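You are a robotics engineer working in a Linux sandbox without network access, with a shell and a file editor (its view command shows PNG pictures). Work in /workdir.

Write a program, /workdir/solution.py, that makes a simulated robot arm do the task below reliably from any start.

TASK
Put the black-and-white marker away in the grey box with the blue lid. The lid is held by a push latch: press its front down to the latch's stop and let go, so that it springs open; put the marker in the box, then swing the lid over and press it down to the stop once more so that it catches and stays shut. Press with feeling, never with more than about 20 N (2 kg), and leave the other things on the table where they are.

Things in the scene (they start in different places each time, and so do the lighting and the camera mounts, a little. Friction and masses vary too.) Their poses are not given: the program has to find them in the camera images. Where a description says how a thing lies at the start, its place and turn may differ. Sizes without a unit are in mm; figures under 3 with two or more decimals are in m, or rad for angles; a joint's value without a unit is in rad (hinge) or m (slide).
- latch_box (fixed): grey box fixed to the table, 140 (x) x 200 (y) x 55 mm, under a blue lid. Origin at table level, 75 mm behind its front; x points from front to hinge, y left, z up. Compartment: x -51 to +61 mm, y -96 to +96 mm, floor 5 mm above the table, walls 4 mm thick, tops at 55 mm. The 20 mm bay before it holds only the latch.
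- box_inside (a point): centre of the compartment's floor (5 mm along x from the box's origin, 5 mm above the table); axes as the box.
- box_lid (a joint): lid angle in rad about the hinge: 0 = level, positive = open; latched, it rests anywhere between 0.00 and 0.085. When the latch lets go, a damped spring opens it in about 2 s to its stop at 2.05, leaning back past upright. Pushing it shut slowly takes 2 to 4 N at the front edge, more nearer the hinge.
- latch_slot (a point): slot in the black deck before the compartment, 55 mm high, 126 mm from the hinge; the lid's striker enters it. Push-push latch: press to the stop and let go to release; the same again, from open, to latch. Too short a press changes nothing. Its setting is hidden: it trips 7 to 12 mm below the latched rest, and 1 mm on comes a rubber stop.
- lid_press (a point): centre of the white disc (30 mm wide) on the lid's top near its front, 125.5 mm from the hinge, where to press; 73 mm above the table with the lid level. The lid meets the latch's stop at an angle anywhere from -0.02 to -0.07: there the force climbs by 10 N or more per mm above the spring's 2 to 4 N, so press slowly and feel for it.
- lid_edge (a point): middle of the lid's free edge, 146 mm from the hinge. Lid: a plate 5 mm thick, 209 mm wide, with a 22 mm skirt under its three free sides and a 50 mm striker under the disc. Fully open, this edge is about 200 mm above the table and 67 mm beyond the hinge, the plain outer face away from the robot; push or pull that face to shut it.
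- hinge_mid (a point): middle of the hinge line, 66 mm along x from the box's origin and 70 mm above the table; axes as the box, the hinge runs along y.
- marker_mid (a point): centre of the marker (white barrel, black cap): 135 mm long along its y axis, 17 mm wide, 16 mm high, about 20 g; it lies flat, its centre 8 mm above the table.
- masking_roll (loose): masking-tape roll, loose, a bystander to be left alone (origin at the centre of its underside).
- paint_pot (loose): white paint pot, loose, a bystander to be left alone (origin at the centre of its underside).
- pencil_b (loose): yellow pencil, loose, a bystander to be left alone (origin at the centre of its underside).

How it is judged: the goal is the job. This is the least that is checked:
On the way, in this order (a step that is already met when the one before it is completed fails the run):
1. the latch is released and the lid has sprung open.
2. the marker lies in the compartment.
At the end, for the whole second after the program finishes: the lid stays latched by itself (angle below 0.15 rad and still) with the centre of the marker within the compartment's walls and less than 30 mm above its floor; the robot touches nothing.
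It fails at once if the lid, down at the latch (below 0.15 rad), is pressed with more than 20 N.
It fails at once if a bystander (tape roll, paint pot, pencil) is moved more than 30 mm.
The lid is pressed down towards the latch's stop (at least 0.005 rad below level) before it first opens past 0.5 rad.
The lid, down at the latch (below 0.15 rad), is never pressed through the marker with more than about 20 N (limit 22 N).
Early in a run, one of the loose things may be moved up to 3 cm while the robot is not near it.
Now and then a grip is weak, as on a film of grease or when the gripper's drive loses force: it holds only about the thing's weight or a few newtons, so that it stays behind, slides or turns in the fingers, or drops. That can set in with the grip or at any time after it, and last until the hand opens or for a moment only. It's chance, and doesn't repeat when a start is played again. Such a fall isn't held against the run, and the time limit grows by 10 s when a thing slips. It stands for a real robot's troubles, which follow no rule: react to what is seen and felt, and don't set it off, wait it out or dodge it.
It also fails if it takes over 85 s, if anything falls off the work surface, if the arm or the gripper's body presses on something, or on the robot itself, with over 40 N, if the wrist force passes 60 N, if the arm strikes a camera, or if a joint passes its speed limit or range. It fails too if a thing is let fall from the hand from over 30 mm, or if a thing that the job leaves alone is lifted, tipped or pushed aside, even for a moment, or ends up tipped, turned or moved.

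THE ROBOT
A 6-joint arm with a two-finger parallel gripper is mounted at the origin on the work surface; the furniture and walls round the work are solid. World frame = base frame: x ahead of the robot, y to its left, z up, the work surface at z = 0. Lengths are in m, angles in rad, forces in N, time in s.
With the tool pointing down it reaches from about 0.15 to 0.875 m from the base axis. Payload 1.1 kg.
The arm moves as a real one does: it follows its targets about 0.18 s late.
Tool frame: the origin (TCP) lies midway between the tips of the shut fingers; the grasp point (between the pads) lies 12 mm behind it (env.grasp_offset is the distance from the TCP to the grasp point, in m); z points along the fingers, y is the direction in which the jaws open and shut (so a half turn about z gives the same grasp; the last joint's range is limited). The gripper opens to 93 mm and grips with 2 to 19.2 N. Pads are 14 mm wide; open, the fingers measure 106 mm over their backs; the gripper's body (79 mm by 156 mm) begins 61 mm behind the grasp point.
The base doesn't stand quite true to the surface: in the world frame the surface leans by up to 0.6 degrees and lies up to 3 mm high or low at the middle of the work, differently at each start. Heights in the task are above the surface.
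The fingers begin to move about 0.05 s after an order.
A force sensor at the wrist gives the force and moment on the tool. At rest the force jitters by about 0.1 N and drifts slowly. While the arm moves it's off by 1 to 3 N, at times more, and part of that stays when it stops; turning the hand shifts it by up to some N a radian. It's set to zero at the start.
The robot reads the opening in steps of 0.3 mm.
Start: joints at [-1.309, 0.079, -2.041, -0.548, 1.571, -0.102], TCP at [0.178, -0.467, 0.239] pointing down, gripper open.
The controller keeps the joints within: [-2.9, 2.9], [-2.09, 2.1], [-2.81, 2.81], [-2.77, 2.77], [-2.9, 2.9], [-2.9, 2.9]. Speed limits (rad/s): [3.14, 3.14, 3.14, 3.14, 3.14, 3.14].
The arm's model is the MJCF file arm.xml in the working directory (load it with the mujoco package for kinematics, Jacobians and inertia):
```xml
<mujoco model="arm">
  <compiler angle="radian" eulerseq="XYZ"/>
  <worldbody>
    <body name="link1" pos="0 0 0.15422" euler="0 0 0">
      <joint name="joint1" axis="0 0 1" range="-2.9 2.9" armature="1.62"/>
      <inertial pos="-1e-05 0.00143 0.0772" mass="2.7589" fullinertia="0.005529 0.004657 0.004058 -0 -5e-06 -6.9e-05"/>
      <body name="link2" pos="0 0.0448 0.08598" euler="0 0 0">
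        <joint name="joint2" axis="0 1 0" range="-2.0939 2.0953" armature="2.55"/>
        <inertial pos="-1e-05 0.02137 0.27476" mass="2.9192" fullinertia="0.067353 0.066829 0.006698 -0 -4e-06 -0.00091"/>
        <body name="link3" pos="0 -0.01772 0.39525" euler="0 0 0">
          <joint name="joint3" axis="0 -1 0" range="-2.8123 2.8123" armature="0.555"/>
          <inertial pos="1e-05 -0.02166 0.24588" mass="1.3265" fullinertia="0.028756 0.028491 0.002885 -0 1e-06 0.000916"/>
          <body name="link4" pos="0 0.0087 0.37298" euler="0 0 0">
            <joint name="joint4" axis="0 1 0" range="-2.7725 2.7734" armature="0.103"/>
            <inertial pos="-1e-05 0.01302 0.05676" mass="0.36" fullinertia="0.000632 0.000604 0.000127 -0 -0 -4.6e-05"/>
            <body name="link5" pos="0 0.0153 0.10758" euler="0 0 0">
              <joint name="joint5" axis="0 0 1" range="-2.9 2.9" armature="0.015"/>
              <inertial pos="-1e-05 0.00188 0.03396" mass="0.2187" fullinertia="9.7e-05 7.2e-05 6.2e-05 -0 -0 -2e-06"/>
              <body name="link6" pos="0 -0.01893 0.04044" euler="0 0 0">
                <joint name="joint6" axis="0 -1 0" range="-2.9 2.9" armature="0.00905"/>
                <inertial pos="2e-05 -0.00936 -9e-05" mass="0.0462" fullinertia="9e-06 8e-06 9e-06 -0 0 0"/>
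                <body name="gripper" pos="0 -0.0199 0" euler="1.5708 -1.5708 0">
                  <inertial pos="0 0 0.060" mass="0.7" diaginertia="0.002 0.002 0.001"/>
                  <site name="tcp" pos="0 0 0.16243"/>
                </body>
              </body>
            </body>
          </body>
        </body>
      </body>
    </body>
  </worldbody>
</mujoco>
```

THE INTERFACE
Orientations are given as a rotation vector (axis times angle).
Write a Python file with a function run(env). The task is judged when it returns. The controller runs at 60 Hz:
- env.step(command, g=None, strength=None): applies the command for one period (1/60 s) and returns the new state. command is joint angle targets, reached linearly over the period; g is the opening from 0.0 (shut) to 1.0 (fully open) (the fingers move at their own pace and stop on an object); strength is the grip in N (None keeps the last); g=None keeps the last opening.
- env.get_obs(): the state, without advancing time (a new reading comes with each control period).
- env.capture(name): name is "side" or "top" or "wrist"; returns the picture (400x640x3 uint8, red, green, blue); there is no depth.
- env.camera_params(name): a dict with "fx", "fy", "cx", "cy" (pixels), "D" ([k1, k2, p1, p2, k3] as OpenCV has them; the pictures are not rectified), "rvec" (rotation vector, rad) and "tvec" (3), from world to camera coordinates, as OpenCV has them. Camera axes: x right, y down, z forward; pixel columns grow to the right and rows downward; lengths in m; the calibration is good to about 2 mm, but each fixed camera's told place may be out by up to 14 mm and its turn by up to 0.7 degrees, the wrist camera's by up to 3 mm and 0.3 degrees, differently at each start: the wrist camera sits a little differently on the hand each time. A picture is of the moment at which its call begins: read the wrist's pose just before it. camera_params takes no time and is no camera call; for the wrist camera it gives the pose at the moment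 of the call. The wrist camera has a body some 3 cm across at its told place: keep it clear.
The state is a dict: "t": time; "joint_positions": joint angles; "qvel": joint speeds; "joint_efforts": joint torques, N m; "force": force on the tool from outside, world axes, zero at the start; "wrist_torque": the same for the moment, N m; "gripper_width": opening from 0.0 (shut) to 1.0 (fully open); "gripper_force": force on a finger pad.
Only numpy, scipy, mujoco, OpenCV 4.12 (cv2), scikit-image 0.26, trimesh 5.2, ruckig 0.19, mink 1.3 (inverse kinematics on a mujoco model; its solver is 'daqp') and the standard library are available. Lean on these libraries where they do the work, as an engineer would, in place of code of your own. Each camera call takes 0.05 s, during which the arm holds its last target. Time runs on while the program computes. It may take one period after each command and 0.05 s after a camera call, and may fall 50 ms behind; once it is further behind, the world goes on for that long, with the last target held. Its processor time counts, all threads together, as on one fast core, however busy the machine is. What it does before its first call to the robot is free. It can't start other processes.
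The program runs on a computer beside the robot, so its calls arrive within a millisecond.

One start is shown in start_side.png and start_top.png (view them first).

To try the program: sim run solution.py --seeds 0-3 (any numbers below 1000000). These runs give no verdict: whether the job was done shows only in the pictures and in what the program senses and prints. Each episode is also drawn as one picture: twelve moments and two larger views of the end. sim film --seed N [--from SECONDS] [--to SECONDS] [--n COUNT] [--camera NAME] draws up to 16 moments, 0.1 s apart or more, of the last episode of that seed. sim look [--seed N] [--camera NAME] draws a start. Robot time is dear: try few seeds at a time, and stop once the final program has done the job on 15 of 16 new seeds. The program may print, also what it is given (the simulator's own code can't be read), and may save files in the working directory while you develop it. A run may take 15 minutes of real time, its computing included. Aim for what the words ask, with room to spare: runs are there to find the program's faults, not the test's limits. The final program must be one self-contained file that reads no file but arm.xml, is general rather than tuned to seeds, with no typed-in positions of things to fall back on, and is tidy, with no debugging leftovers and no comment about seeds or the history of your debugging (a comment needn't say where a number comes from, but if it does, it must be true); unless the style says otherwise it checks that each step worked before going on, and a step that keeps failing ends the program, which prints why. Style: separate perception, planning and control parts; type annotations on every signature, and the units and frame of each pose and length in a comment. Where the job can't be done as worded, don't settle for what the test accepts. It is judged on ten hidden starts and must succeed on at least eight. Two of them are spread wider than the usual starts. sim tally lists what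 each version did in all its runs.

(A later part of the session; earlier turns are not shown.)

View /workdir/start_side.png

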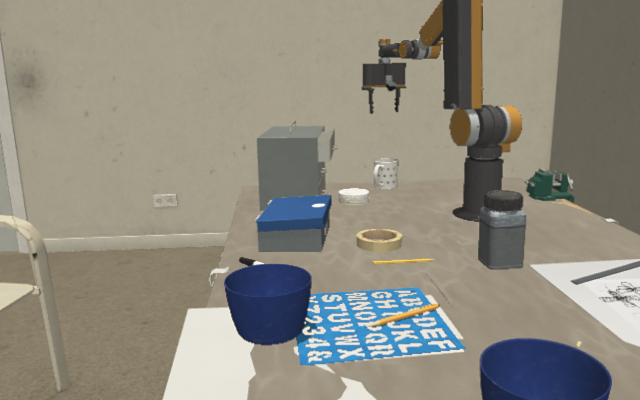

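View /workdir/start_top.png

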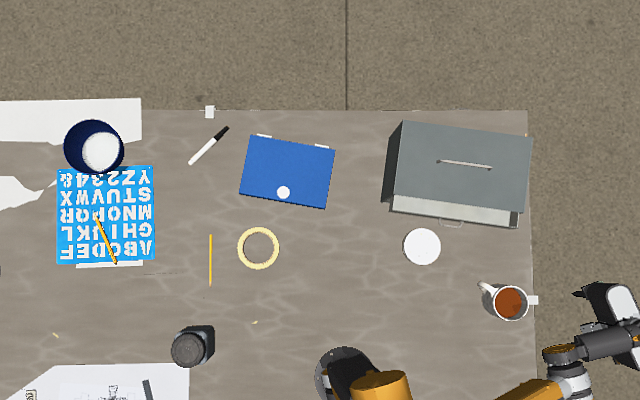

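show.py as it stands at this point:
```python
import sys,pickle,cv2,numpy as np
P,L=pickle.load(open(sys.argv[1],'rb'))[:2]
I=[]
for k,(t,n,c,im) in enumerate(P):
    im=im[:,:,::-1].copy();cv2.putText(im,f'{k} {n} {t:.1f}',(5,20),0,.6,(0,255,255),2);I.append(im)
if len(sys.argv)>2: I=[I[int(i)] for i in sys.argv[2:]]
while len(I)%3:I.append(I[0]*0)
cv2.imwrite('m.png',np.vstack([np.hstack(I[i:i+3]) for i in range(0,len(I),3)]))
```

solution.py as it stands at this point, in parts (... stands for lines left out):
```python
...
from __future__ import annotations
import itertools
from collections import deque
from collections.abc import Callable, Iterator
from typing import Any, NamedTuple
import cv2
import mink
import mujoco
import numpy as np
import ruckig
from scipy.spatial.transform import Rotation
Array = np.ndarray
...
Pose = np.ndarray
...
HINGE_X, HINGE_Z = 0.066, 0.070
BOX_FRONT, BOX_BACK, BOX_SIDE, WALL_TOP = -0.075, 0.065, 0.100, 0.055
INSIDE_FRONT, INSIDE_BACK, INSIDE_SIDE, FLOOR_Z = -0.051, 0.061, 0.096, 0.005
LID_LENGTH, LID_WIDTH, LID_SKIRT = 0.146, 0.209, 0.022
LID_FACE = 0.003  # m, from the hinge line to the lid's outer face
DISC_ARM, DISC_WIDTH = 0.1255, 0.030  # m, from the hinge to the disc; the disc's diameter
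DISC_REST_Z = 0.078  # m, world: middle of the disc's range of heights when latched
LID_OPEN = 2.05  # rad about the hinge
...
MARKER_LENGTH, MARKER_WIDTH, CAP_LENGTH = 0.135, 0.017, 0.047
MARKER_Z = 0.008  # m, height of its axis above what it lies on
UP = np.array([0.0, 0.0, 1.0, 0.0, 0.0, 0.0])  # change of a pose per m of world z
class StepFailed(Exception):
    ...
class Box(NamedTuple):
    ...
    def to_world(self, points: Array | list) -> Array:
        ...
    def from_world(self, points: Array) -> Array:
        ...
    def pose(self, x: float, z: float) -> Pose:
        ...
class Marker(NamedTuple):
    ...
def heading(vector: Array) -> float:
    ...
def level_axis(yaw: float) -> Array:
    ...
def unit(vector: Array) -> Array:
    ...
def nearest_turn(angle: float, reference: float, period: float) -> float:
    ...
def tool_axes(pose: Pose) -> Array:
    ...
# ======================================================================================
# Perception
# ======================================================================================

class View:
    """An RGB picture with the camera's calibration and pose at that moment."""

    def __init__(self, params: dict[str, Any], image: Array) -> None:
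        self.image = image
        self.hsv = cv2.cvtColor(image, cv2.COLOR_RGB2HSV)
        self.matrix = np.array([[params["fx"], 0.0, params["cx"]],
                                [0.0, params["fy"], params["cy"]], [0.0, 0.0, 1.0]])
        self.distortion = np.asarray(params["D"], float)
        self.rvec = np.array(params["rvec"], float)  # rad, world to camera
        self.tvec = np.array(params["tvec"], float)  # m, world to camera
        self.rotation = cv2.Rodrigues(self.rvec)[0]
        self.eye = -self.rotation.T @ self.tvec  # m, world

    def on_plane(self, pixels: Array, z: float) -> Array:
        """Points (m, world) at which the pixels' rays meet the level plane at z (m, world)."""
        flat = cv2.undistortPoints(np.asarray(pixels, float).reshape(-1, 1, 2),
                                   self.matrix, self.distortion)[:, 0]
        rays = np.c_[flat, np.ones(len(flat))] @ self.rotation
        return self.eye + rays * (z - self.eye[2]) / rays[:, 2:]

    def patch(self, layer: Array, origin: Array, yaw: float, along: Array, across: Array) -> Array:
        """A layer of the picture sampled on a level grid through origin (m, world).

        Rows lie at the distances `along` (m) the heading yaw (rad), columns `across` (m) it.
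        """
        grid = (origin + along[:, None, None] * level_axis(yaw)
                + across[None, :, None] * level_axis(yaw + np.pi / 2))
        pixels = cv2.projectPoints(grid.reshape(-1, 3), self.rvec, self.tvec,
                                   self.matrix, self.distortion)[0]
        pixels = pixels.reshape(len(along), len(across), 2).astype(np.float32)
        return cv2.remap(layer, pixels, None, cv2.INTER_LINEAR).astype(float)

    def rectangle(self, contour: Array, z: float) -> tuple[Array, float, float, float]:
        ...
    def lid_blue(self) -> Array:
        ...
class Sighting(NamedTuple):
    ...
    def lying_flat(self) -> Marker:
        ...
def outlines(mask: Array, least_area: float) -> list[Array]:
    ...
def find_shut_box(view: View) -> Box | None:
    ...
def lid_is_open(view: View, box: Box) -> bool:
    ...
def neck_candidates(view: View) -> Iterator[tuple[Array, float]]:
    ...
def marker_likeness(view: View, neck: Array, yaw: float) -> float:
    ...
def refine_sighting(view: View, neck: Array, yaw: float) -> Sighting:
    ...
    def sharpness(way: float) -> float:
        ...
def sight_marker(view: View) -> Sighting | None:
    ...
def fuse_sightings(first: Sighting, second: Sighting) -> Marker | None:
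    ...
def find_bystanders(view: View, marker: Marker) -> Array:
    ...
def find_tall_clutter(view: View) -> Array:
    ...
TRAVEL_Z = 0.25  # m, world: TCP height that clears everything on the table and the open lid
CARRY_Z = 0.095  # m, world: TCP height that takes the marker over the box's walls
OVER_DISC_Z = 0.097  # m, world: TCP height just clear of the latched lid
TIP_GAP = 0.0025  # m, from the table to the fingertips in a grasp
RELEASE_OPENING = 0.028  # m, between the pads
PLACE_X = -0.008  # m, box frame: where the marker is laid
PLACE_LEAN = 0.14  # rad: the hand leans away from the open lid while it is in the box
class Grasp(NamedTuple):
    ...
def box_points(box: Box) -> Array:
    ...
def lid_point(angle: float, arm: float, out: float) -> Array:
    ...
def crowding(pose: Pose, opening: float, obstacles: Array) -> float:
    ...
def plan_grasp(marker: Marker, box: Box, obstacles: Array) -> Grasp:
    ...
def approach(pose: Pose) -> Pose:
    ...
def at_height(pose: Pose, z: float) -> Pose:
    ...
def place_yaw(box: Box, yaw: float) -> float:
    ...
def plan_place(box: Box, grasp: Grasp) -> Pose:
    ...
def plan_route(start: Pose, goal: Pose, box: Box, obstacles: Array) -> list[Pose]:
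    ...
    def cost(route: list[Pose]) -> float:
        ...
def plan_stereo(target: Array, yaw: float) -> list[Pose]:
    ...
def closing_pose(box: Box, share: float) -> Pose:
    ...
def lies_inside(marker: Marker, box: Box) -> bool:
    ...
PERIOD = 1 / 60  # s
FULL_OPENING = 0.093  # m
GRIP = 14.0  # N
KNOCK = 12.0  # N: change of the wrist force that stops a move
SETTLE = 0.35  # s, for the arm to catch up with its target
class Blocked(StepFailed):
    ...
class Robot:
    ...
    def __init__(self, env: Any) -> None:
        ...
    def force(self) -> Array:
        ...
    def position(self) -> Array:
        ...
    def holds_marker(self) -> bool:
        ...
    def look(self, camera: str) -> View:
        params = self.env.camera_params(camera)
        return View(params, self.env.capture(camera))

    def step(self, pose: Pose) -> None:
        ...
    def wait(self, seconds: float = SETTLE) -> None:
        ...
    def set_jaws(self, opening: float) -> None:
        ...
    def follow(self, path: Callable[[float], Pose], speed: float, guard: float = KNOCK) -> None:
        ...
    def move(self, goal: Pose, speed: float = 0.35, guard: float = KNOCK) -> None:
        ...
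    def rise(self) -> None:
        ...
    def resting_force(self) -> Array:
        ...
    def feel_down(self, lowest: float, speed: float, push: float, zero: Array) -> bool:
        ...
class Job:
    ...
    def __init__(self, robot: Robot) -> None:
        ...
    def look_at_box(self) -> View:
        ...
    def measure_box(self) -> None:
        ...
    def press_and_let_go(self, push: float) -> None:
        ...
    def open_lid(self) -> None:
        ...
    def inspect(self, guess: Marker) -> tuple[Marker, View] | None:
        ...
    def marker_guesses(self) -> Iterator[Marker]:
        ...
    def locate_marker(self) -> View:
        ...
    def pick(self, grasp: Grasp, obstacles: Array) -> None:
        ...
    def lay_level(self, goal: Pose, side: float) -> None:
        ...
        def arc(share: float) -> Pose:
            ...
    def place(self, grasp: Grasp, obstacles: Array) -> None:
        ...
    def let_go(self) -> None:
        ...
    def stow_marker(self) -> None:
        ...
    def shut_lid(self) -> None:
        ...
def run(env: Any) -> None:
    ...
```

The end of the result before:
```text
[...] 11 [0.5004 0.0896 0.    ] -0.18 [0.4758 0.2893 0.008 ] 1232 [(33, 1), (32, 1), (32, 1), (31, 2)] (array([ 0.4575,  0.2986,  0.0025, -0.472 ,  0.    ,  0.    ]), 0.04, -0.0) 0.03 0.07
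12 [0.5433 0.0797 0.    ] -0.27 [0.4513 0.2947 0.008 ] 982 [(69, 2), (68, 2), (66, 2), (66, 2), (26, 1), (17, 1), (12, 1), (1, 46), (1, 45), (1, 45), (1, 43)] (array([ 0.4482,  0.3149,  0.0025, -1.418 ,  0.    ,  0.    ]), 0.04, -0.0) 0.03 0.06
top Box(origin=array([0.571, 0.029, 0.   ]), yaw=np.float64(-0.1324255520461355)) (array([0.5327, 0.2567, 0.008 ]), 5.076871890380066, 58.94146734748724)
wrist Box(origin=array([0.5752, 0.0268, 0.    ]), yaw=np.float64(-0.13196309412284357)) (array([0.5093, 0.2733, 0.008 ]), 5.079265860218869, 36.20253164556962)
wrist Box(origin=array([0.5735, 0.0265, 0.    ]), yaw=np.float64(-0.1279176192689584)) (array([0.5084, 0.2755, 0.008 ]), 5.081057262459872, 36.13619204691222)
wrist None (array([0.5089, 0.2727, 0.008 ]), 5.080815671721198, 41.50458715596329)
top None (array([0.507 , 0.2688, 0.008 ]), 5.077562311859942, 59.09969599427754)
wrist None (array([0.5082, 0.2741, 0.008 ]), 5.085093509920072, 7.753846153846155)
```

```bash
cd /workdir; cat > ed.py <<'E'
def rep(*pairs):
    s=open('solution.py').read()
    for a,b in pairs:
        assert s.count(a)==1,(s.count(a),a);s=s.replace(a,b)
    open('solution.py','w').write(s)
E
python - <<'E'
from ed import rep
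rep(('''image: Array) -> None:
        self.image = image
''','''image: Array, arm: Array) -> None:
        self.image = image
        self.arm = arm  # balls that cover the robot: rows of centre (m, world) and radius (m)
'''),
('''    def patch(self''','''    def hidden_by_arm(self, point: Array) -> bool:
        """Whether the line of sight to a point (m, world) passes through the robot."""
        misses = np.cross(self.arm[:, :3] - self.eye, unit(point - self.eye))
        return bool(np.any(np.linalg.norm(misses, axis=1) < self.arm[:, 3]))

    def patch(self'''),
("< 0.875]","< 0.875 and not view.hidden_by_arm(neck)]"),
('''        params = self.env.camera_params(camera)
        return View(params, self.env.capture(camera))
''','''        tcp = self.position()
        if camera == "wrist":
            centres, radius = tcp - np.outer((0.02, 0.04, 0.06), tool_axes(self.target)[:, 2]), 0.025
        else:
            joints = np.vstack([self.sensed.data.xpos, tcp])
            centres, radius = np.linspace(joints[:-1], joints[1:], 6).reshape(-1, 3), 0.10
        params = self.env.camera_params(camera)
        return View(params, self.env.capture(camera), np.c_[centres, np.full(len(centres), radius)])
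'''))
E
cat solution.py tail.txt > dbg.py; sim run dbg.py --seeds 6
```

```text
seed 6: ran (47.94 s, 0.24 s of it while the program computed)
  peaks (forces smoothed over 0.04 s; joint_speed as a share of its limit): {'wrist_N': 11.32, 'joint_speed': 0.49}
  printed:
    4.2-12.0 press_and_let_go  pk 12.1
    16.4-16.4 fuse_sightings (array([0.424, 0.366, 0.008]), array([0.111, 0.994, 0.   ]), True, 'box', array([-0.153,  0.194,  0.008])) 
    16.4-16.4 plan_grasp (array([ 0.424,  0.366,  0.003,  1.459,  0.   , -0.   ]), 0.04, -0.0) 
    16.4-22.2 pick  pk 10.7
    22.2-27.3 place  pk 6.2
    31.7-31.7 fuse_sightings (array([0.555, 0.161, 0.008]), array([0.078, 0.997, 0.   ]), True, 'box', array([-0.007, -0.   ,  0.008])) 
    37.5-45.4 press_and_let_go  pk 11.5
    31.7-46.6 shut_lid  pk 11.5
    Done: the marker is in the box and the lid is latched.
    d/r_8118.pkl Box(origin=array([0.562, 0.16 , 0.   ]), yaw=np.float64(-0.080052758155019))
seed 6 drawn, picture: /workdir/pics/film_4_6.png
1 run
```

View /workdir/pics/film_4_6.png

```bash
cd /workdir; python show.py d/r_8118.pkl; cat > lg.py <<'E'
import pickle,numpy as np,sys
P,L=pickle.load(open(sys.argv[1],'rb'));L[:,1:7]*=1000
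for r in L[(L[:,0]>float(sys.argv[2]))&(L[:,0]<float(sys.argv[3]))][::int(sys.argv[4])]: print('%.2f zc %.1f p %.0f %.0f %.1f F %.1f %.1f %.1f w %.1f g %.1f M %.2f %.2f'%(r[0],*r[3:14]))
E
python lg.py d/r_8118.pkl 19.5 28.5 9;echo; python lg.py d/r_8118.pkl 33 46 15
```

View /workdir/m.png

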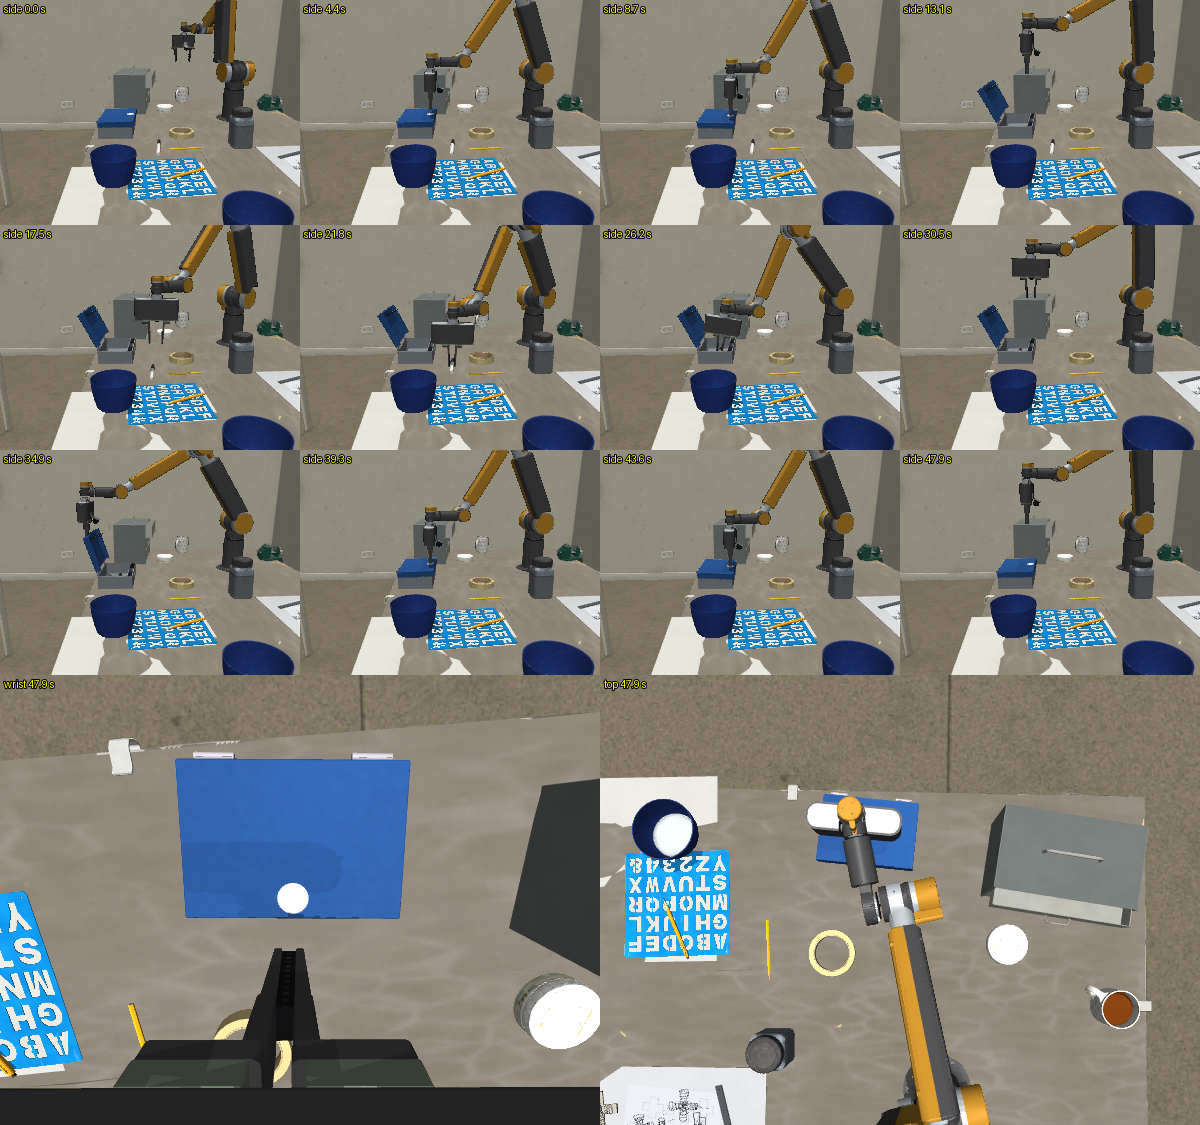

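```text
19.52 zc 8.0 p 424 366 9.0 F -0.7 -0.6 0.2 w 40.0 g 0.0 M -0.01 0.02
19.67 zc 7.1 p 424 366 8.1 F -0.6 -0.8 0.4 w 40.0 g 0.0 M -0.00 0.02
19.82 zc 6.2 p 424 366 7.2 F -0.7 -0.8 0.3 w 40.0 g 0.0 M -0.01 0.02
19.97 zc 5.3 p 424 366 6.3 F -0.7 -0.6 0.5 w 40.0 g 0.0 M -0.00 0.02
20.12 zc 4.4 p 424 366 5.4 F -0.8 -0.7 0.3 w 40.0 g 0.0 M -0.01 0.02
20.27 zc 3.5 p 424 366 4.5 F -0.8 -0.5 0.4 w 40.0 g 0.0 M -0.01 0.01
20.42 zc 2.6 p 424 366 3.6 F -0.7 -0.4 0.3 w 40.0 g 0.0 M -0.01 0.03
20.57 zc 1.7 p 424 366 2.7 F -2.4 -2.4 4.3 w 40.0 g 1.9 M -0.27 0.42
20.72 zc 3.6 p 424 366 2.6 F -5.0 -4.8 8.1 w 40.0 g 3.9 M -0.65 0.95
20.87 zc 5.2 p 424 366 2.8 F -0.8 -1.2 0.5 w 40.0 g 0.0 M -0.03 0.02
21.02 zc 5.2 p 424 366 3.8 F -1.0 -0.9 0.2 w 40.0 g 0.0 M -0.02 0.03
21.17 zc 5.2 p 425 366 4.7 F -1.0 -0.6 -0.3 w 15.0 g 14.1 M 0.04 0.06
21.32 zc 5.2 p 425 366 5.1 F -0.5 -0.9 -0.1 w 15.0 g 14.0 M -0.01 0.03
21.47 zc 7.1 p 425 366 5.3 F -0.6 -0.9 -0.1 w 15.0 g 14.0 M -0.00 0.02
21.62 zc 23.3 p 424 366 8.1 F -0.7 -0.9 -0.5 w 15.0 g 14.0 M -0.00 0.03
21.77 zc 45.8 p 424 366 22.6 F -0.9 -0.3 0.5 w 15.0 g 14.0 M 0.00 0.03
21.92 zc 68.3 p 425 366 44.0 F -0.8 0.4 0.4 w 15.0 g 14.0 M 0.00 0.03
22.07 zc 88.8 p 424 365 65.5 F -1.1 -0.7 0.2 w 15.0 g 14.0 M -0.00 0.04
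22.22 zc 95.0 p 424 366 85.2 F -0.8 -0.6 0.5 w 15.0 g 14.0 M -0.01 0.03
22.37 zc 95.0 p 424 366 93.2 F -1.0 -0.8 0.0 w 15.0 g 14.0 M -0.00 0.03
22.52 zc 95.0 p 426 363 94.6 F -0.9 0.4 0.0 w 15.0 g 14.0 M 0.04 0.04
22.67 zc 95.0 p 435 349 94.9 F -1.5 0.3 -0.8 w 15.0 g 14.0 M 0.03 0.05
22.82 zc 95.0 p 450 322 94.9 F -0.3 -0.2 -0.7 w 15.0 g 14.0 M 0.01 0.05
22.97 zc 95.0 p 468 290 95.0 F -0.8 0.4 0.2 w 15.0 g 14.0 M 0.00 0.05
23.12 zc 95.0 p 487 258 95.8 F -1.6 -0.3 -0.3 w 15.0 g 14.0 M 0.00 0.06
23.27 zc 95.0 p 506 226 96.8 F -0.1 -0.6 -1.2 w 15.0 g 14.0 M 0.00 0.07
23.42 zc 95.0 p 523 194 96.4 F -0.8 -1.2 -0.7 w 15.0 g 14.0 M -0.02 0.06
23.57 zc 95.0 p 535 171 95.6 F -0.3 -0.9 0.5 w 15.0 g 14.0 M -0.03 0.08
23.72 zc 95.0 p 540 163 95.3 F -1.2 -0.9 -0.0 w 15.0 g 14.0 M -0.01 0.09
23.87 zc 94.6 p 541 162 95.2 F -0.8 -0.4 -0.1 w 15.0 g 14.0 M 0.01 0.09
24.02 zc 87.6 p 541 162 94.3 F -0.1 -0.3 0.0 w 15.0 g 14.0 M 0.01 0.09
24.17 zc 78.7 p 542 162 88.1 F -0.9 -0.9 0.2 w 15.0 g 14.0 M 0.00 0.10
24.32 zc 69.8 p 544 162 79.4 F -0.5 -0.5 0.2 w 15.0 g 14.0 M 0.01 0.09
24.47 zc 60.9 p 545 161 70.6 F -1.0 -0.8 -0.3 w 15.0 g 14.0 M 0.01 0.10
24.62 zc 52.0 p 546 161 61.8 F -0.7 0.2 0.3 w 15.0 g 14.0 M 0.01 0.09
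24.77 zc 43.1 p 548 161 53.0 F -1.3 -1.0 -0.0 w 15.0 g 14.0 M 0.01 0.10
24.92 zc 34.2 p 549 161 44.1 F -0.1 -0.9 0.1 w 15.0 g 14.0 M 0.01 0.09
25.07 zc 25.3 p 551 161 35.2 F -0.4 -0.3 0.1 w 15.0 g 14.0 M -0.00 0.08
25.22 zc 16.9 p 552 161 26.4 F -0.6 -0.4 -0.2 w 15.0 g 14.0 M 0.01 0.10
25.37 zc 15.5 p 553 161 18.5 F -0.5 -0.5 0.1 w 15.0 g 14.0 M 0.01 0.09
25.52 zc 15.5 p 553 161 16.0 F -0.5 -0.7 -0.2 w 15.0 g 14.0 M 0.01 0.09
25.67 zc 15.5 p 554 161 15.9 F -0.5 -0.5 -0.1 w 15.0 g 14.0 M 0.01 0.10
25.82 zc 15.0 p 554 161 15.7 F -0.5 -0.5 -0.1 w 15.0 g 14.0 M 0.00 0.09
25.97 zc 14.1 p 554 161 15.1 F -0.6 -0.9 -0.1 w 15.0 g 14.0 M -0.00 0.09
26.12 zc 13.2 p 554 161 14.2 F -0.7 -0.6 -0.3 w 15.0 g 14.0 M 0.00 0.09
26.27 zc 12.3 p 554 161 13.3 F -0.4 -1.0 -0.0 w 15.0 g 14.0 M 0.01 0.09
26.42 zc 11.4 p 554 161 12.4 F -0.6 -0.7 -0.2 w 15.0 g 14.0 M 0.00 0.09
26.57 zc 10.5 p 554 161 11.5 F -0.6 -0.9 0.0 w 15.0 g 14.0 M -0.00 0.08
26.72 zc 9.6 p 554 161 10.6 F -0.4 -0.7 0.2 w 15.0 g 14.0 M -0.00 0.08
26.87 zc 8.7 p 554 161 9.7 F -0.7 -0.8 0.3 w 15.0 g 14.0 M 0.01 0.09
27.02 zc 7.8 p 554 161 9.0 F -1.2 -0.9 1.8 w 15.0 g 14.0 M -0.04 0.13
27.17 zc 8.5 p 554 161 8.9 F -1.9 -1.5 5.4 w 15.0 g 14.0 M -0.13 0.25
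27.32 zc 10.5 p 554 161 9.0 F 0.2 -0.6 3.3 w 15.0 g 14.0 M 0.05 -0.15
27.47 zc 10.5 p 554 161 8.9 F -0.6 -0.8 0.1 w 26.5 g 0.0 M 0.00 0.08
27.62 zc 10.5 p 554 161 9.6 F -0.5 -0.9 0.1 w 28.0 g 0.0 M -0.00 0.08
27.77 zc 11.7 p 554 161 10.1 F -0.6 -0.8 0.2 w 28.0 g 0.0 M 0.01 0.09
27.92 zc 26.7 p 553 161 12.3 F -0.5 -1.1 -0.8 w 28.0 g 0.0 M 0.00 0.09
28.07 zc 55.3 p 551 160 26.4 F -0.5 -0.7 -0.4 w 28.0 g 0.0 M -0.00 0.09
28.22 zc 82.8 p 548 160 52.5 F 0.2 -0.5 -0.2 w 28.0 g 0.0 M 0.02 0.09
28.37 zc 94.5 p 545 161 78.9 F 0.5 -0.8 0.7 w 28.0 g 0.0 M 0.02 0.08

33.01 zc 250.0 p 703 141 250.0 F -0.6 0.9 0.5 w 0.6 g 0.0 M 0.01 0.02
33.26 zc 250.0 p 721 145 249.4 F -0.6 0.3 0.5 w 0.6 g 0.0 M 0.01 0.01
33.51 zc 236.3 p 725 146 248.6 F -0.7 0.3 0.5 w 0.6 g 0.0 M 0.01 0.01
33.76 zc 189.7 p 726 147 220.4 F -0.2 0.6 -0.5 w 0.6 g 0.0 M 0.01 0.02
34.01 zc 175.5 p 725 147 182.3 F -0.7 0.0 -0.2 w 0.6 g 0.0 M 0.01 0.01
34.26 zc 175.5 p 723 147 174.8 F -0.0 -0.2 -0.5 w 0.6 g 0.0 M 0.00 -0.00
34.51 zc 175.5 p 707 149 175.2 F 2.3 0.1 0.4 w 0.6 g 1.6 M -0.00 -0.45
34.76 zc 175.6 p 691 150 179.5 F 2.7 -0.3 4.0 w 0.6 g 1.9 M -0.03 -0.52
35.01 zc 182.3 p 682 150 177.0 F 2.6 0.0 3.4 w 0.6 g 1.6 M 0.03 -0.46
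35.26 zc 189.1 p 663 152 182.5 F 0.9 0.2 -2.3 w 0.6 g 0.9 M 0.02 -0.28
35.51 zc 191.9 p 643 153 189.4 F 1.9 -0.2 -2.3 w 0.6 g 1.1 M -0.03 -0.33
35.76 zc 190.6 p 622 155 191.6 F 2.5 -0.3 -2.5 w 0.6 g 1.3 M -0.04 -0.56
36.01 zc 185.2 p 600 157 189.4 F 2.9 -0.2 -2.0 w 0.6 g 1.3 M -0.05 -0.60
36.26 zc 175.9 p 578 159 182.7 F 2.7 -0.4 -0.9 w 0.6 g 1.3 M -0.03 -0.63
36.51 zc 163.0 p 559 160 172.2 F 3.2 0.0 -0.0 w 0.6 g 1.3 M -0.03 -0.65
36.76 zc 146.9 p 541 162 158.1 F 2.4 -0.1 0.3 w 0.6 g 1.3 M -0.02 -0.64
37.01 zc 128.0 p 526 163 142.4 F 2.9 -0.5 1.6 w 0.6 g 1.3 M -0.05 -0.64
37.26 zc 107.0 p 515 164 121.8 F 2.9 -0.3 1.5 w 0.6 g 1.3 M 0.00 -0.62
37.51 zc 96.9 p 507 165 101.7 F 2.1 -0.1 2.1 w 0.6 g 1.3 M 0.03 -0.54
37.76 zc 96.9 p 505 165 97.3 F 2.1 -0.1 1.9 w 0.6 g 1.1 M -0.01 -0.44
38.01 zc 95.5 p 505 165 97.0 F 1.6 -0.2 2.2 w 0.6 g 1.2 M -0.02 -0.37
38.26 zc 92.5 p 505 165 94.3 F 0.1 -0.0 2.4 w 0.6 g 1.3 M 0.02 -0.07
38.51 zc 89.5 p 504 165 91.0 F -2.7 0.4 3.3 w 0.6 g 1.4 M 0.03 0.37
38.76 zc 86.5 p 504 165 88.1 F -3.5 -0.4 3.6 w 0.6 g 1.5 M -0.05 0.53
39.01 zc 83.5 p 505 165 85.4 F -3.8 0.1 3.7 w 0.6 g 1.5 M -0.01 0.58
39.26 zc 80.5 p 505 165 82.5 F -4.2 0.4 3.8 w 0.6 g 1.6 M 0.04 0.62
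39.51 zc 78.7 p 505 165 79.5 F -3.9 0.5 3.5 w 0.6 g 1.6 M 0.09 0.61
39.76 zc 78.0 p 505 165 78.5 F -4.2 0.4 3.3 w 0.6 g 1.5 M 0.09 0.60
40.01 zc 77.4 p 505 165 77.8 F -4.1 0.4 3.4 w 0.6 g 1.6 M 0.11 0.64
40.26 zc 76.8 p 505 165 77.2 F -4.1 0.7 3.6 w 0.6 g 1.6 M 0.13 0.66
40.51 zc 76.2 p 505 165 76.6 F -4.0 0.7 3.4 w 0.6 g 1.6 M 0.13 0.61
40.76 zc 75.5 p 505 165 76.0 F -4.1 1.3 3.4 w 0.6 g 1.7 M 0.23 0.64
41.01 zc 74.9 p 505 165 75.4 F -3.7 1.5 3.3 w 0.6 g 1.6 M 0.28 0.58
41.26 zc 74.3 p 505 165 74.8 F -3.1 1.4 3.0 w 0.6 g 1.5 M 0.30 0.48
41.51 zc 73.7 p 505 165 74.2 F -3.0 1.5 2.7 w 0.6 g 1.4 M 0.30 0.42
41.76 zc 73.0 p 505 165 73.5 F -2.4 1.8 2.9 w 0.6 g 1.3 M 0.34 0.36
42.01 zc 72.4 p 505 165 72.9 F -2.3 1.7 2.1 w 0.6 g 1.1 M 0.32 0.27
42.26 zc 71.8 p 505 165 72.3 F -1.8 1.8 2.2 w 0.6 g 1.1 M 0.30 0.20
42.51 zc 71.2 p 505 165 71.7 F -1.9 1.6 2.8 w 0.6 g 1.4 M 0.30 0.24
42.76 zc 70.5 p 505 165 71.0 F -1.5 1.7 2.8 w 0.6 g 1.4 M 0.29 0.18
43.01 zc 69.9 p 505 165 70.4 F -1.3 1.5 3.1 w 0.6 g 1.4 M 0.29 0.16
43.26 zc 69.3 p 505 165 69.9 F -2.5 1.6 4.9 w 0.6 g 2.4 M 0.25 0.35
43.51 zc 68.7 p 505 165 69.6 F -5.0 0.8 8.8 w 0.6 g 4.4 M 0.15 0.85
43.76 zc 72.4 p 505 165 69.5 F -5.5 1.0 9.5 w 0.6 g 4.8 M 0.15 0.90
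44.01 zc 82.4 p 504 164 74.1 F 0.8 -0.0 1.7 w 0.6 g 0.8 M 0.04 -0.21
44.26 zc 92.4 p 504 164 84.3 F -0.4 0.3 -0.2 w 0.6 g 0.0 M 0.02 0.00
44.51 zc 97.1 p 505 164 94.7 F -0.9 0.2 -0.1 w 0.6 g 0.0 M 0.01 0.01
44.76 zc 113.7 p 503 164 101.2 F 0.0 -0.1 -0.6 w 0.6 g 0.0 M 0.01 0.00
45.01 zc 138.1 p 488 166 122.6 F -1.0 0.4 -0.2 w 0.6 g 0.0 M 0.01 -0.00
45.26 zc 161.5 p 471 167 147.0 F -0.3 -1.0 0.2 w 0.6 g 0.0 M 0.02 0.01
45.51 zc 165.6 p 459 168 163.8 F -0.5 0.4 0.1 w 0.6 g 0.0 M 0.01 0.03
45.76 zc 192.2 p 461 168 170.3 F -1.1 0.7 -0.2 w 0.6 g 0.0 M 0.02 0.03
```

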